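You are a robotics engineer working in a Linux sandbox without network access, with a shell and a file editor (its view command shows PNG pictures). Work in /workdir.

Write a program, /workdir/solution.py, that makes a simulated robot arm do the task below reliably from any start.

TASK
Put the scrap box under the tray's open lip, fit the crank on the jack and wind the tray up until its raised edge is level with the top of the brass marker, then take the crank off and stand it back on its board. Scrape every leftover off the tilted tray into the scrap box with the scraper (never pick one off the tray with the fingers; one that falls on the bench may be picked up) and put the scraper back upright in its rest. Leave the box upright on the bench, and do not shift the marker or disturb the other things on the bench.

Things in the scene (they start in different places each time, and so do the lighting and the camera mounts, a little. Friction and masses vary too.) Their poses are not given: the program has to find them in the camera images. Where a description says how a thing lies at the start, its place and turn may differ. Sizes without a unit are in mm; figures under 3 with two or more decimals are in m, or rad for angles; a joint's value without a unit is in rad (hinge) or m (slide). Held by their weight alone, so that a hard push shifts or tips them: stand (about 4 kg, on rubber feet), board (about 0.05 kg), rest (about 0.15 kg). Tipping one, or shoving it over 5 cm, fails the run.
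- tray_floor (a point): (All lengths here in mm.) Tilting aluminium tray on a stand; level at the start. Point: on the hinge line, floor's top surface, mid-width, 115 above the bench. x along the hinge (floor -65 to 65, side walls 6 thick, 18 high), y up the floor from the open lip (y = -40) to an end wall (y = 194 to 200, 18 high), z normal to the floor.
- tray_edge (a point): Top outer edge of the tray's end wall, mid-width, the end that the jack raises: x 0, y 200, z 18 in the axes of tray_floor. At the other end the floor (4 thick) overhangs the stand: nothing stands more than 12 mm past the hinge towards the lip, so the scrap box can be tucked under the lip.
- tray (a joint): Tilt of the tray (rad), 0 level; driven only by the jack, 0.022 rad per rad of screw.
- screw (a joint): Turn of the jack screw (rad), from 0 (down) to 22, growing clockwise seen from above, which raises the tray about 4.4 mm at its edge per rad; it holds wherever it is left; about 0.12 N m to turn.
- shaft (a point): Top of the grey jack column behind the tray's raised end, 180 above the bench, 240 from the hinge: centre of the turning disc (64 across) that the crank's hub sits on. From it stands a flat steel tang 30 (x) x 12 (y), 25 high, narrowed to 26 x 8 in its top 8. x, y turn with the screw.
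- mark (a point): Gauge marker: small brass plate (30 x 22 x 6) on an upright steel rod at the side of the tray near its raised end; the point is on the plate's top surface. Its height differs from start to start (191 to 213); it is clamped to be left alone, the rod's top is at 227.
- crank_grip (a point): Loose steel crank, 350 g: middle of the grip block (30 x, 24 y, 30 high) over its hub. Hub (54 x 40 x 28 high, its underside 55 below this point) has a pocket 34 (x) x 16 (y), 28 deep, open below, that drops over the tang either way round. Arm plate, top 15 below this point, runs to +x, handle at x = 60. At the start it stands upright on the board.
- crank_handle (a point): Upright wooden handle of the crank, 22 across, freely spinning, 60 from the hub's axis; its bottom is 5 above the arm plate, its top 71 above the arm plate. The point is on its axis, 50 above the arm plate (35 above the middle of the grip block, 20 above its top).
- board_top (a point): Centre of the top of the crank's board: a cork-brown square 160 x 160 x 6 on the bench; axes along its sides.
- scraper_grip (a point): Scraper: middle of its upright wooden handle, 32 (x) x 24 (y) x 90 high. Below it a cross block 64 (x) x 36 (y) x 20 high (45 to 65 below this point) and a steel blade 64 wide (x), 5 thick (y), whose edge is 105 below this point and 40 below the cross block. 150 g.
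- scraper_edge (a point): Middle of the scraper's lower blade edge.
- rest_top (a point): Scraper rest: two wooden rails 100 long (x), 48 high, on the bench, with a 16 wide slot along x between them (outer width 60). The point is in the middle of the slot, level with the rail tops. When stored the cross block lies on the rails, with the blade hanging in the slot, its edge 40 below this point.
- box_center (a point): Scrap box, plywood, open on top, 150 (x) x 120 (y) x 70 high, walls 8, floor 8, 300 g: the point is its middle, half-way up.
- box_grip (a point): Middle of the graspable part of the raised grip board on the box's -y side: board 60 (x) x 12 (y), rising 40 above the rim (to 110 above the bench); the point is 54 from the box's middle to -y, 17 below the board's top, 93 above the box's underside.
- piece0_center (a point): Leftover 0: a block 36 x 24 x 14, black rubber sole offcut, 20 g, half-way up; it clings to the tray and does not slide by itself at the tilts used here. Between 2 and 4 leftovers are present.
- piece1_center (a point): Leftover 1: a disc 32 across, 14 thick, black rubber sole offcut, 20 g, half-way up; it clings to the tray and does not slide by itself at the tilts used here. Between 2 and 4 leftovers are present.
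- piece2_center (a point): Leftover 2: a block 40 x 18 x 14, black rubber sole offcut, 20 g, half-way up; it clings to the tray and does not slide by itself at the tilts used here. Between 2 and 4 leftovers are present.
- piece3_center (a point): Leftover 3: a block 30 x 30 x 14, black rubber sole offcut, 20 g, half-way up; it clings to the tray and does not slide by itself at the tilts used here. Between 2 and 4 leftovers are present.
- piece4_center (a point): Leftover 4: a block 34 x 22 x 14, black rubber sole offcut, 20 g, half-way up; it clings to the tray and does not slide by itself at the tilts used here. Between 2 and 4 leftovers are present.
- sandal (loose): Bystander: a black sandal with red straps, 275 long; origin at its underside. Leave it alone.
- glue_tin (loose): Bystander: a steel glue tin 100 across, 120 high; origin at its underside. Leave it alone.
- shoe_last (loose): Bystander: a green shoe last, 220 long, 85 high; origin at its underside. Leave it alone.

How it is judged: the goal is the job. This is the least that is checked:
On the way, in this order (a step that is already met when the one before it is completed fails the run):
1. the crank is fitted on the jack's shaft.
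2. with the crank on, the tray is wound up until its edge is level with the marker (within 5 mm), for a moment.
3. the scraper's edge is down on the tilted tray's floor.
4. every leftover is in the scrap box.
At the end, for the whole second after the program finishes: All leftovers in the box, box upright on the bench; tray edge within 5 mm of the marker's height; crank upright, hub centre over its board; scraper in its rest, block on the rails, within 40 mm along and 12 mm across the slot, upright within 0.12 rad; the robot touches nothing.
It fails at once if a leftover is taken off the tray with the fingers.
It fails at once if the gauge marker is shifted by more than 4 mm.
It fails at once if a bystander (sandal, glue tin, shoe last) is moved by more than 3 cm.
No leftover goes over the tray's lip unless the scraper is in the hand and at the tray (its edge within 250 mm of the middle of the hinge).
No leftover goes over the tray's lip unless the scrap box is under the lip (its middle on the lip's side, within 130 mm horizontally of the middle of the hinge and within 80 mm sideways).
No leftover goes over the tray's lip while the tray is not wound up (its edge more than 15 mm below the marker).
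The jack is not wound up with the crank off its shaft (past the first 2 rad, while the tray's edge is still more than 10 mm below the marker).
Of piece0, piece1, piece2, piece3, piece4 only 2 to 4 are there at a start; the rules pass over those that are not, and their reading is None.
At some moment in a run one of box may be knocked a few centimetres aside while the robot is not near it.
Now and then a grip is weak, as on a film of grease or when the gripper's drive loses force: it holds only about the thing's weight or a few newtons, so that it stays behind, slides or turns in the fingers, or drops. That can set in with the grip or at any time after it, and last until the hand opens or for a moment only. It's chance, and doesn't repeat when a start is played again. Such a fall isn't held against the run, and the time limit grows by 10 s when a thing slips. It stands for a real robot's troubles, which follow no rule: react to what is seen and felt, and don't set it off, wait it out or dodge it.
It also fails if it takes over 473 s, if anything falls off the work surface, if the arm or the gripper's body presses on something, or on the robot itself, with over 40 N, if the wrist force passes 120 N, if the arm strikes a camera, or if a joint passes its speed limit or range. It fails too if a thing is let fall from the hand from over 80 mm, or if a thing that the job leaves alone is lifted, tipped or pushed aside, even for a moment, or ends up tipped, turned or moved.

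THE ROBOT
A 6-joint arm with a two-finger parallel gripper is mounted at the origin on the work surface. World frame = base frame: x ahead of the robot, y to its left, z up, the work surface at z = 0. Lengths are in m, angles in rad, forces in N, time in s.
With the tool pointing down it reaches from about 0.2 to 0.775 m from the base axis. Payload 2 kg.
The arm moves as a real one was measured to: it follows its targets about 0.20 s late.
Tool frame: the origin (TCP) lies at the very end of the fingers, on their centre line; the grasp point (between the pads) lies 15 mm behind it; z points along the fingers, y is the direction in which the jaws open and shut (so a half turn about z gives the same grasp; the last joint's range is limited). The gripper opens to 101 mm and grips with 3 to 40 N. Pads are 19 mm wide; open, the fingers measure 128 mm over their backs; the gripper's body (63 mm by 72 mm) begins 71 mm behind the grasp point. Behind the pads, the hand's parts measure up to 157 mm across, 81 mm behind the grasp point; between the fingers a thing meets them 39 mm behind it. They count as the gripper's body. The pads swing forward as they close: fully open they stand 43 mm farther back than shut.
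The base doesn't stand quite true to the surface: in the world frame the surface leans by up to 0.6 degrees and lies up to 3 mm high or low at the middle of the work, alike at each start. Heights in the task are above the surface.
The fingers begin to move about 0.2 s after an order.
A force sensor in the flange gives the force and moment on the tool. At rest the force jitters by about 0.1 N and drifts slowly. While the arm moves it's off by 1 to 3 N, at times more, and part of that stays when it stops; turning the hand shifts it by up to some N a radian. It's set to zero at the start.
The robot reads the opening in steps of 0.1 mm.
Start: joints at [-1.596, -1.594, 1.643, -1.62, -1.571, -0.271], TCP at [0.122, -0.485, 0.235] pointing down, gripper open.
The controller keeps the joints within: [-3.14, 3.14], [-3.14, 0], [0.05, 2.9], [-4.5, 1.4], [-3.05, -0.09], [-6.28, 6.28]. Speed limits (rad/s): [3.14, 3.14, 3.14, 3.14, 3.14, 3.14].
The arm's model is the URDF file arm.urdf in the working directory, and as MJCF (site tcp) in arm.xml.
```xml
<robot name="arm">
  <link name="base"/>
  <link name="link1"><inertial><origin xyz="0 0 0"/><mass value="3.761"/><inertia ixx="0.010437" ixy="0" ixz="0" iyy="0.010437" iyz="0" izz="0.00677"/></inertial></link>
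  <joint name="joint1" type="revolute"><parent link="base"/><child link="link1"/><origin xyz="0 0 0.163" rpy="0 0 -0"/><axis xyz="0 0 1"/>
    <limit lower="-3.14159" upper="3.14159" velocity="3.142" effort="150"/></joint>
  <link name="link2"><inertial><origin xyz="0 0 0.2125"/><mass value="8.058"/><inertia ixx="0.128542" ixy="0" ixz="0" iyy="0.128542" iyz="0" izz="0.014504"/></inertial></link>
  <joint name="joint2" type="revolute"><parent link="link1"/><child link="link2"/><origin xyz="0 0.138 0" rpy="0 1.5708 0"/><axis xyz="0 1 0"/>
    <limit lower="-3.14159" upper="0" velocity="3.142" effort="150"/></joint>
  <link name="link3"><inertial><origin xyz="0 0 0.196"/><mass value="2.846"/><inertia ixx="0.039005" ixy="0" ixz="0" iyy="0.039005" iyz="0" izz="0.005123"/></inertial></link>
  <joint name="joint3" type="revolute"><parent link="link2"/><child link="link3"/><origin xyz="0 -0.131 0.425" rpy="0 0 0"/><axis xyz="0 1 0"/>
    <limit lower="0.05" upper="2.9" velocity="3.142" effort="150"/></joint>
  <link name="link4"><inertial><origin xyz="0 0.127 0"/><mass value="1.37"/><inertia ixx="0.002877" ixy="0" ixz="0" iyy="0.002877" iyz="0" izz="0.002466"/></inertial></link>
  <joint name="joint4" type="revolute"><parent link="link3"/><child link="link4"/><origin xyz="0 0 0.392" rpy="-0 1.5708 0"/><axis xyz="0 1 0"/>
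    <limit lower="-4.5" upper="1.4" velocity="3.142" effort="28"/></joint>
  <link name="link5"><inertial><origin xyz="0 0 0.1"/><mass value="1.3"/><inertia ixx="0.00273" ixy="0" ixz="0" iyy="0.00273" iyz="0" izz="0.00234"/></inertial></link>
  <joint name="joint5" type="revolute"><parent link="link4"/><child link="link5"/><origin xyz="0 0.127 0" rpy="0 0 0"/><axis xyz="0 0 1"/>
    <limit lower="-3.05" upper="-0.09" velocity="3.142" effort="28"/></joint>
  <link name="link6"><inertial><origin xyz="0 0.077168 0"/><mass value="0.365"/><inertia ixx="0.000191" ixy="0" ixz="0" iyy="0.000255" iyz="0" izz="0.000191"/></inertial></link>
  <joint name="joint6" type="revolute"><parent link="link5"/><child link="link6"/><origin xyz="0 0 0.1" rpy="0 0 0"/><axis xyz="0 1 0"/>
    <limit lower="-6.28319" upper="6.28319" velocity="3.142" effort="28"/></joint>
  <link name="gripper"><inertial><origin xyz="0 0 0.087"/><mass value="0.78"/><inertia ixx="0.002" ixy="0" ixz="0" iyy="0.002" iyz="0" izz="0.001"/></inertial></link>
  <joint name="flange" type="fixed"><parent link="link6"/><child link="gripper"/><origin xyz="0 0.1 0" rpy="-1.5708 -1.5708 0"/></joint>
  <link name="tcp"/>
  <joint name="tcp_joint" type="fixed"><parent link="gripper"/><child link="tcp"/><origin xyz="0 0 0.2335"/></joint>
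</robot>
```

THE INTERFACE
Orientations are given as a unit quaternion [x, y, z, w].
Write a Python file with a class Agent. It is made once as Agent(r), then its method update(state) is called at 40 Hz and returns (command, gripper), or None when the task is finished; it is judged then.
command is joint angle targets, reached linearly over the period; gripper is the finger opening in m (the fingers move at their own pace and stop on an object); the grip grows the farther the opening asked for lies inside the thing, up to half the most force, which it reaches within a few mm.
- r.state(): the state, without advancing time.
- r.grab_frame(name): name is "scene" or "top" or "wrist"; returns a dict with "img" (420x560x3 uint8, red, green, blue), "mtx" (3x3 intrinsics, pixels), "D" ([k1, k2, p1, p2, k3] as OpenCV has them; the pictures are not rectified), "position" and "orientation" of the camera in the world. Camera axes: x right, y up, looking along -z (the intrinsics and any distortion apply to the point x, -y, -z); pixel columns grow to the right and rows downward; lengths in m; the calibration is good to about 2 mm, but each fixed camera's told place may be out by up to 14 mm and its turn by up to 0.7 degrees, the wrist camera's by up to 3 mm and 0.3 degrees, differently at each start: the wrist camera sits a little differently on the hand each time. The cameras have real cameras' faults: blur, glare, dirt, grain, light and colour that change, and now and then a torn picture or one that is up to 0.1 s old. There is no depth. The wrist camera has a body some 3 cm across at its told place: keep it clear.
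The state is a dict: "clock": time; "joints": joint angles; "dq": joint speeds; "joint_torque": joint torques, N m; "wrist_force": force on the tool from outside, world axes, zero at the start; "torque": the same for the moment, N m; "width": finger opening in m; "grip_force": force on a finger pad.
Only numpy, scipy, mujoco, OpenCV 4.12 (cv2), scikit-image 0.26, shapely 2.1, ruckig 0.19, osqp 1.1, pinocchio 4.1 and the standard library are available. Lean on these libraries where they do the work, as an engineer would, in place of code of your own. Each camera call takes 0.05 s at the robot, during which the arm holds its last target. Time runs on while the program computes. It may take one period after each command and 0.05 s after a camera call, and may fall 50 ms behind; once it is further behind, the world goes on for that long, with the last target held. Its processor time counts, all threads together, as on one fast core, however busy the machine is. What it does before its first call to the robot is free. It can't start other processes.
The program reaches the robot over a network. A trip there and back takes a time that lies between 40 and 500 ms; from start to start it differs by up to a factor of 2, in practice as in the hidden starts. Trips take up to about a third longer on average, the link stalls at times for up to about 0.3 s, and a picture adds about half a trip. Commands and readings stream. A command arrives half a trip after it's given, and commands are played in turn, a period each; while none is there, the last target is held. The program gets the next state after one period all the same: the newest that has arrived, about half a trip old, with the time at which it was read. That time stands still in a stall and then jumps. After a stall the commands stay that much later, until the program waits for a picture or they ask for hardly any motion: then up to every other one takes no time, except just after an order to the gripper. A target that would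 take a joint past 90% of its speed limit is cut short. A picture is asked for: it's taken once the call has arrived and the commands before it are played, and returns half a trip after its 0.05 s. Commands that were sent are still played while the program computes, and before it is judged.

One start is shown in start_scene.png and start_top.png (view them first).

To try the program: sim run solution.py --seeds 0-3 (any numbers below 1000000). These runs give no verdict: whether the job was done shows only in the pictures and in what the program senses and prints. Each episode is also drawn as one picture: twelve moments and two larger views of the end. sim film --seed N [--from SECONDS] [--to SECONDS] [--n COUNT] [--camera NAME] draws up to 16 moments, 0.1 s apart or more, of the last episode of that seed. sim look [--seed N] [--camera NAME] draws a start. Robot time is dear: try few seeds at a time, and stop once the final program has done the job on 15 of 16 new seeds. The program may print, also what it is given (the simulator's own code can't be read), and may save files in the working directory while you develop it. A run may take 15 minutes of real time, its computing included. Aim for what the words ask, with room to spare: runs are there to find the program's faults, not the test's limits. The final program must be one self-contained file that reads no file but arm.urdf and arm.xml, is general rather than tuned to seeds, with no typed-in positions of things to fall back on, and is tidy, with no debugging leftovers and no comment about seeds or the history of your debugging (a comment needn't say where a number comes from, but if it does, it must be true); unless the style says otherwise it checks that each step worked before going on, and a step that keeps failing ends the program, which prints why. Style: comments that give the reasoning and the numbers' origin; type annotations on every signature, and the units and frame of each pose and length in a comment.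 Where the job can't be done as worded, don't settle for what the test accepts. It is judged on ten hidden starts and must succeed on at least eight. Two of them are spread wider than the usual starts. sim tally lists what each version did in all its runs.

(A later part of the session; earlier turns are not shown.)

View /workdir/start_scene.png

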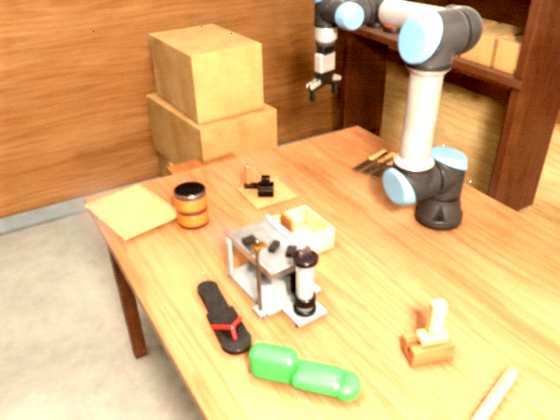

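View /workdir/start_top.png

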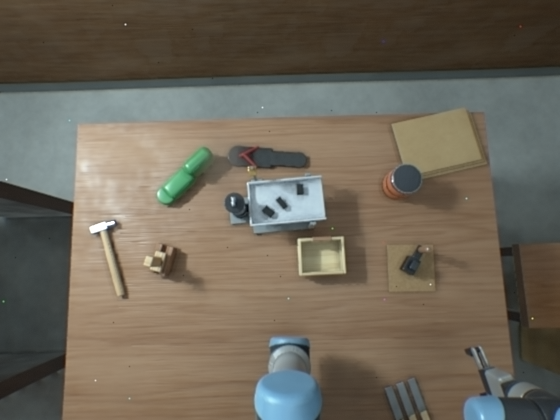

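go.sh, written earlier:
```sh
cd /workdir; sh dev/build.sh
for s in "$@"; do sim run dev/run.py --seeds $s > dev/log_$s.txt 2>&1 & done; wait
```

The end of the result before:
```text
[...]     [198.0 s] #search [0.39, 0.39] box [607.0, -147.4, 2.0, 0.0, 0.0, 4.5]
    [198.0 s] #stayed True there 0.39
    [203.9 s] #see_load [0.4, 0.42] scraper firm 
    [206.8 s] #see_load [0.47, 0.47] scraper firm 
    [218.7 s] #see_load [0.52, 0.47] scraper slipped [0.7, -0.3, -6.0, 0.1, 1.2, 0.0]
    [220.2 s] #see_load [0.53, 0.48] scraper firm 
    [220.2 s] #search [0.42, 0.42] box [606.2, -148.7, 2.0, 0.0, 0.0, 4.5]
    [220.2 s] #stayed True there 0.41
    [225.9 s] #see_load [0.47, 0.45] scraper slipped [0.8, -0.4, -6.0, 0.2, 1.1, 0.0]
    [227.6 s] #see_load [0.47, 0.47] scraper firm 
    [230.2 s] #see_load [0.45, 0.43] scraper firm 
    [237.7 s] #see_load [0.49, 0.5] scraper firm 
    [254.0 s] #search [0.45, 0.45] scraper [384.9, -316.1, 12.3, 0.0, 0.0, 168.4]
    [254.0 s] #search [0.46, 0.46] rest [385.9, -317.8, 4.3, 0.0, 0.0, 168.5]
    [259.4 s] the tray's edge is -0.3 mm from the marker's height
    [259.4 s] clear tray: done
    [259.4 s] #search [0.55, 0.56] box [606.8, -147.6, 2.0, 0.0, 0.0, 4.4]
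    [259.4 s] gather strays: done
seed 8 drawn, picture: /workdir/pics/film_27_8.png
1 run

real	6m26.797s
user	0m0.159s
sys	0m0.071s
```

```bash
cd /workdir && wc -l src/*.py && cat src/a_head.py src/b_model.py
```

```bash
cd /workdir && cat src/c_vision.py
```

```bash
cd /workdir && cat src/d_arm.py src/e_hand.py
```

```bash
cd /workdir && head -c 29000 src/f_job.py
```

```bash
cd /workdir && tail -c +29001 src/f_job.py; cat src/g_agent.py; cat dev/tail.py dev/go.sh dev/spill.py; cat dev/log_7.txt | tail -40
```

```text
   92 src/a_head.py
  214 src/b_model.py
  352 src/c_vision.py
  219 src/d_arm.py
  418 src/e_hand.py
  534 src/f_job.py
   18 src/g_agent.py
 1847 total
"""Set the scrap box, wind the tray up with the crank, scrape it clean, and put the tools away.

Things are found by laying edge models, built from the task's dimensions, over wrist-camera
pictures. The job is one generator that yields once per control period.

Conventions: lengths in m, angles in rad, forces in N, times in s, unless a comment says mm.
A Pose is a 4x4 matrix; it is in the world (base) frame unless a comment names another.
"""
from __future__ import annotations

from collections import deque
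from collections.abc import Callable, Generator, Iterable, Iterator, Sequence
from dataclasses import dataclass, replace
from itertools import islice, product
from typing import Any

import cv2
import mujoco
import numpy as np
from ruckig import InputParameter, Ruckig, Trajectory
from scipy.ndimage import maximum_filter
from scipy.spatial import ConvexHull
from scipy.spatial.transform import Rotation
from shapely import MultiPoint, Point

Array = np.ndarray
Pose = np.ndarray
Step = Generator[None, None, Any]  # a part of the job; yields once per control period

MM = 1e-3
PERIOD = 0.025  # s, the 40 Hz of the interface


class Failure(Exception):
    """The job cannot go on; the message says why."""


class Setback(Exception):
    """A step went wrong in a way that may be put right; the message says how."""


# ---------------------------------------------------------------------------- poses

def pose(xyz: Sequence[float] = (0, 0, 0), rotvec: Sequence[float] = (0, 0, 0)) -> Pose:
    """Pose from a shift (m) and a rotation vector (rad)."""
    out = np.eye(4)
    out[:3, :3] = cv2.Rodrigues(np.array(rotvec, float))[0]
    out[:3, 3] = xyz
    return out


def inv(a: Pose) -> Pose:
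    return np.linalg.inv(a)


def apply(a: Pose, points: Array | Sequence[float]) -> Array:
    """Points (m) given in frame a, expressed in a's parent frame."""
    return np.asarray(points) @ a[:3, :3].T + a[:3, 3]


def turn_of(a: Pose) -> Array:
    """Rotation vector (rad) of a pose."""
    return Rotation.from_matrix(a[:3, :3]).as_rotvec()


def yaw_of(a: Pose) -> float:
    """Heading (rad) of a pose's x axis."""
    return float(np.arctan2(a[1, 0], a[0, 0]))


def lean_of(a: Pose) -> float:
    """Angle (rad) between a pose's z axis and its parent's."""
    return float(np.arccos(np.clip(a[2, 2], -1, 1)))


def wrap(angle: float, period: float = 2 * np.pi) -> float:
    return (angle + period / 2) % period - period / 2


def raised(a: Pose, height: float) -> Pose:
    """The pose shifted up the world's z by height (m)."""
    return pose((0, 0, height)) @ a


def hand_down(xyz: Sequence[float], yaw: float, pitch: float = 0.0) -> Pose:
    """Tool pose pointing down at xyz (m), its x axis (the camera's side) heading yaw (rad).

    A positive pitch (rad) lowers the camera's side, so that the camera looks more from the side.
    """
    return pose(xyz, (0, 0, yaw)) @ pose(rotvec=(0, pitch, 0)) @ pose(rotvec=(np.pi, 0, 0))


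# ---------------------------------------------------------------------------- shapes

@dataclass(frozen=True)
class Solid:
    """An axis-aligned block, or the upright cylinder inside it; m, in its thing's frame."""
    centre: Array
    half: Array
    is_round: bool = False

    @property
    def spacing(self) -> float:
        """Distance (m) between edge samples: closer on small parts, so that they count too."""
        return float(np.clip(self.half.max() / 9, 2.5 * MM, 8 * MM))

    def distance(self, points: Array) -> Array:
        """Distance (m) of points from the solid, negative inside it."""
        rel = np.abs(points - self.centre)
        if self.is_round:
            over = np.stack([np.hypot(rel[:, 0], rel[:, 1]), rel[:, 2]], axis=1) - self.half[1:]
        else:
            over = rel - self.half
        return np.linalg.norm(np.maximum(over, 0), axis=1) + np.minimum(over.max(axis=1), 0)


def block(x0: float, x1: float, y0: float, y1: float, z0: float, z1: float) -> Solid:
    """Block between the given bounds (mm)."""
    low, high = np.array([x0, y0, z0]) * MM, np.array([x1, y1, z1]) * MM
    return Solid((low + high) / 2, (high - low) / 2)


def rod(x: float, y: float, radius: float, z0: float, z1: float) -> Solid:
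    """Upright cylinder (mm)."""
    around = block(x - radius, x + radius, y - radius, y + radius, z0, z1)
    return Solid(around.centre, around.half, True)


# Sizes (mm) are the task's. Those it leaves out were measured in wrist pictures: the crank's arm
# plate, the marker's rod, the jack's column, the stand's feet, the hand and the bystanders.
SHAPES: dict[str, list[Solid]] = {
    # Origin on the bench under the middle of the hinge; axes as the level tray's.
    "stand": [rod(0, 240, 32, 172, 180)],
    "base": [block(-86, 86, -11, 202, 0, 12), block(-45, 45, 202, 277, 0, 12),
             block(-84, -74, -11, 11, 12, 127), block(74, 84, -11, 11, 12, 127),
             rod(0, 240, 22, 12, 172)],
    "marker_rod": [rod(0, 0, 4.5, 12, 227)],
    # Frame of tray_floor.
    "tray": [block(-65, 65, -40, 194, -4, 0), block(-71, -65, -40, 194, -4, 18),
             block(65, 71, -40, 194, -4, 18), block(-71, 71, 194, 200, -4, 18)],
    # Frame of shaft.
    "tang": [block(-15, 15, -6, 6, 0, 17), block(-13, 13, -4, 4, 17, 25)],
    # Origin in the middle of the plate's top.
    "marker": [block(-15, 15, -11, 11, -6, 0)],
    # Origin in the middle of the hub's underside, the handle towards +x.
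    "crank": [block(-27, 27, -20, 20, 0, 40), block(27, 74, -12, 12, 32, 40),
              block(-15, 15, -12, 12, 40, 70), rod(60, 0, 10.5, 45, 111), rod(60, 0, 5, 111, 112)],
    # Origin in the middle of the blade's edge. The wood's edges are rounded, so it looks 1 mm slimmer.
    "scraper": [block(-32, 32, -2.5, 2.5, 0, 40), block(-31.5, 31.5, -17.5, 17.5, 40, 60),
                block(-15, 15, -11, 11, 60, 149)],
    # Origin on the bench under the middle of the slot.
    "rest": [block(-50, 50, -30, -8, 0, 48), block(-50, 50, 8, 30, 0, 48)],
    # Origin in the middle of the underside.
    "box": [block(-75, 75, -60, 60, 0, 8), block(-75, -67, -60, 60, 8, 70),
            block(67, 75, -60, 60, 8, 70), block(-67, 67, -60, -52, 8, 70),
            block(-67, 67, 52, 60, 8, 70), block(-30, 30, -60, -48, 55, 110)],
    "leftover": [block(-17, 17, -12, 12, 0, 14)],  # a typical one
    "tin": [rod(0, 0, 50, 0, 120)],
    "last": [block(-115, 115, -45, 45, 0, 85)],
    # Tool frame; the fingers' origins are at the inner edge of their tips. "palm" is what hides
    # things from the camera; "wrist" is the whole body, the camera and the flange, for clearances.
    "palm": [block(-19, 19, -32, 32, -235, -98)],
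    "wrist": [block(-32, 32, -36, 36, -235, -86), block(69, 105, -37, -1, -195, -155),
              rod(0, 0, 48, -380, -235)],
    "left": [block(-11, 11, 0, 14, -30, 0), block(-11, 11, 0, 20, -48, -30), block(-17, 17, 1, 28, -90, -48)],
    "right": [block(-11, 11, -14, 0, -30, 0), block(-11, 11, -20, 0, -48, -30),
              block(-17, 17, -28, -1, -90, -48)],
}


def finger_setback(width: float) -> float:
    """How far (m) the fingertips stand behind the TCP at an opening (m).

    They swing on links; a 55 mm link set 3.2 mm out gives the stated 43 mm at full opening.
    """
    link, offset = 55 * MM, 3.2 * MM
    return float(np.sqrt(link**2 - offset**2) - np.sqrt(link**2 - (width / 2 + offset) ** 2))


def hand_parts(hand: Pose, width: float) -> dict[str, Pose]:
    """Poses of the palm and the fingers for a tool pose and an opening (m)."""
    back = -finger_setback(width)
    return {"palm": hand, "left": hand @ pose((0, width / 2, back)),
            "right": hand @ pose((0, -width / 2, back))}


def crease_samples(solids: Sequence[Solid]) -> tuple[Array, Array]:
    """Points (m, thing's frame) on a thing's edges, and unit tangents."""
    rows = []  # point, and the normals of the two faces that meet there
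    axes = np.eye(3)
    for solid in solids:
        if solid.is_round:
            count = int(2 * np.pi * solid.half[0] / solid.spacing)
            for angle, side in product(np.arange(count) * 2 * np.pi / count, (-1, 1)):
                out = np.array([np.cos(angle), np.sin(angle), 0])
                rows.append((solid.centre + (out + side * axes[2]) * solid.half, out, axes[2]))
            continue
        for along, a, b in product(range(3), (-1, 1), (-1, 1)):
            first, second = a * axes[(along + 1) % 3], b * axes[(along + 2) % 3]
            count = round(2 * solid.half[along] / solid.spacing)
            for share in (2 * np.arange(count) + 1) / max(count, 1) - 1:
                corner = first + second + share * axes[along]
                rows.append((solid.centre + corner * solid.half, first, second))
    points, first, second = np.array(rows).transpose(1, 0, 2)
    # Where two solids join flush, an even number of the four quadrants is filled: no edge shows.
    quadrants = [points + 0.2 * MM * (a * first + b * second) for a, b in product((-1, 1), (-1, 1))]
    filled = sum(np.any([s.distance(q) < 0 for s in solids], axis=0) for q in quadrants)
    # The inside corners of the box and the tray, the only large things, show as soft shade only.
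    keep = (filled == 1) | ((filled == 3) & (solids[0].half.max() < 60 * MM))
    return points[keep], np.cross(first, second)[keep]


def outline_samples(solid: Solid, eye: Array) -> tuple[Array, Array]:
    """Points and tangents on a cylinder's two sides as seen from eye (m, thing's frame)."""
    to_eye = (eye - solid.centre)[:2]
    spread = np.arccos(min(1.0, solid.half[0] / np.linalg.norm(to_eye)))
    heights = np.arange(-solid.half[2] + solid.spacing / 2, solid.half[2], solid.spacing)
    points = np.array([solid.centre + (solid.half[0] * np.cos(a), solid.half[0] * np.sin(a), z)
                       for a in np.arctan2(to_eye[1], to_eye[0]) + np.array([-spread, spread])
                       for z in heights]).reshape(-1, 3)
    return points, np.tile([0.0, 0.0, 1.0], (len(points), 1))


def probe_points(solids: Sequence[Solid]) -> Array:
    """Points (m, thing's frame) on its edges and its cylinders' sides, for clearances."""
    sides = [outline_samples(s, s.centre + (np.cos(a), np.sin(a), 0))[0]
             for s in solids if s.is_round for a in np.arange(6) * np.pi / 6]
    return np.vstack([crease_samples(solids)[0][::2], *sides])


def resting_poses(name: str, centre_of_mass: Sequence[float]) -> list[Pose]:
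    """The ways a thing can lie on level ground at z = 0, its centre of mass (m) over the origin.

    These are the faces of its hull that lie under the centre of mass, give or take 6 mm.
    """
    hull, poses = ConvexHull(CREASES[name][0]), []
    for *normal, offset in hull.equations:
        height = -(np.dot(normal, centre_of_mass) + offset)
        turn = pose(rotvec=Rotation.align_vectors([(0, 0, -1)], [normal])[0].as_rotvec())
        lying = raised(turn @ pose(-np.array(centre_of_mass)), height)
        points = apply(lying, CREASES[name][0])
        foot = MultiPoint(points[points[:, 2] < 0.8 * MM, :2]).convex_hull
        if foot.area > 200 * MM**2 and foot.distance(Point(0, 0)) < 6 * MM:
            poses.append((foot.area, lying))
    distinct: list[Pose] = []
    for _, lying in sorted(poses, key=lambda p: -p[0]):
        if all(lying[2, :3] @ other[2, :3] < 0.98 for other in distinct):
            distinct.append(lying)
    return distinct


CREASES = {name: crease_samples(solids) for name, solids in SHAPES.items()}
PROBES = {name: probe_points(solids) for name, solids in SHAPES.items()}
BOUNDS = {name: Solid((p.max(axis=0) + p.min(axis=0)) / 2, np.ptp(p, axis=0) / 2 + 4 * MM)
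          for name, p in PROBES.items()}
FAR = 30 * MM  # clearances are not measured beyond this


def clearance(moving: dict[str, Pose], still: dict[str, Pose]) -> float:
    """Least distance (m) between two groups of things at the given poses, FAR at most."""
    least = FAR
    for (a, at_a), (b, at_b) in product(moving.items(), still.items()):
        apart = np.linalg.norm(apply(at_a, BOUNDS[a].centre) - apply(at_b, BOUNDS[b].centre))
        if apart > least + np.linalg.norm(BOUNDS[a].half) + np.linalg.norm(BOUNDS[b].half):
            continue
        for source, target, between in ((a, b, inv(at_b) @ at_a), (b, a, inv(at_a) @ at_b)):
            points = apply(between, PROBES[source])
            near = points[np.all(np.abs(points - BOUNDS[target].centre) < BOUNDS[target].half + least, 1)]
            if len(near):
                least = min(least, *(s.distance(near).min() for s in SHAPES[target]))
    return least


class Twin:
    """The shapes as a MuJoCo model, for lines of sight."""

    def __init__(self) -> None:
        spec = mujoco.MjSpec()
        for name, solids in SHAPES.items():
            body = spec.worldbody.add_body(name=name, mocap=True)
            for s in solids:
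                kind = mujoco.mjtGeom.mjGEOM_CYLINDER if s.is_round else mujoco.mjtGeom.mjGEOM_BOX
                size = (s.half[0], s.half[2], 0) if s.is_round else s.half
                body.add_geom(type=kind, size=size, pos=s.centre)
        self.model = spec.compile()
        self.data = mujoco.MjData(self.model)

    def arrange(self, poses: dict[str, Pose]) -> None:
        """Set out the given things; the others go far below the bench."""
        for i, name in enumerate(SHAPES):
            where = poses[name] if name in poses else pose((0, 0, -10))
            self.data.mocap_pos[i] = where[:3, 3]
            mujoco.mju_mat2Quat(self.data.mocap_quat[i], where[:3, :3].flatten())
        mujoco.mj_kinematics(self.model, self.data)
        mujoco.mj_comPos(self.model, self.data)

    def in_sight(self, eye: Array, points: Array) -> Array:
        """Which points (m, world) have a free line to the eye."""
        rays = points - eye
        lengths = np.linalg.norm(rays, axis=1)
        geoms, hits = np.zeros(len(rays), np.int32), np.zeros(len(rays))
        mujoco.mj_multiRay(self.model, self.data, eye, (rays / lengths[:, None]).ravel(), None, 1, -1,
                           geoms, hits, None, len(rays), 5.0)
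        return (hits < 0) | (hits > lengths - 0.7 * MM)
```

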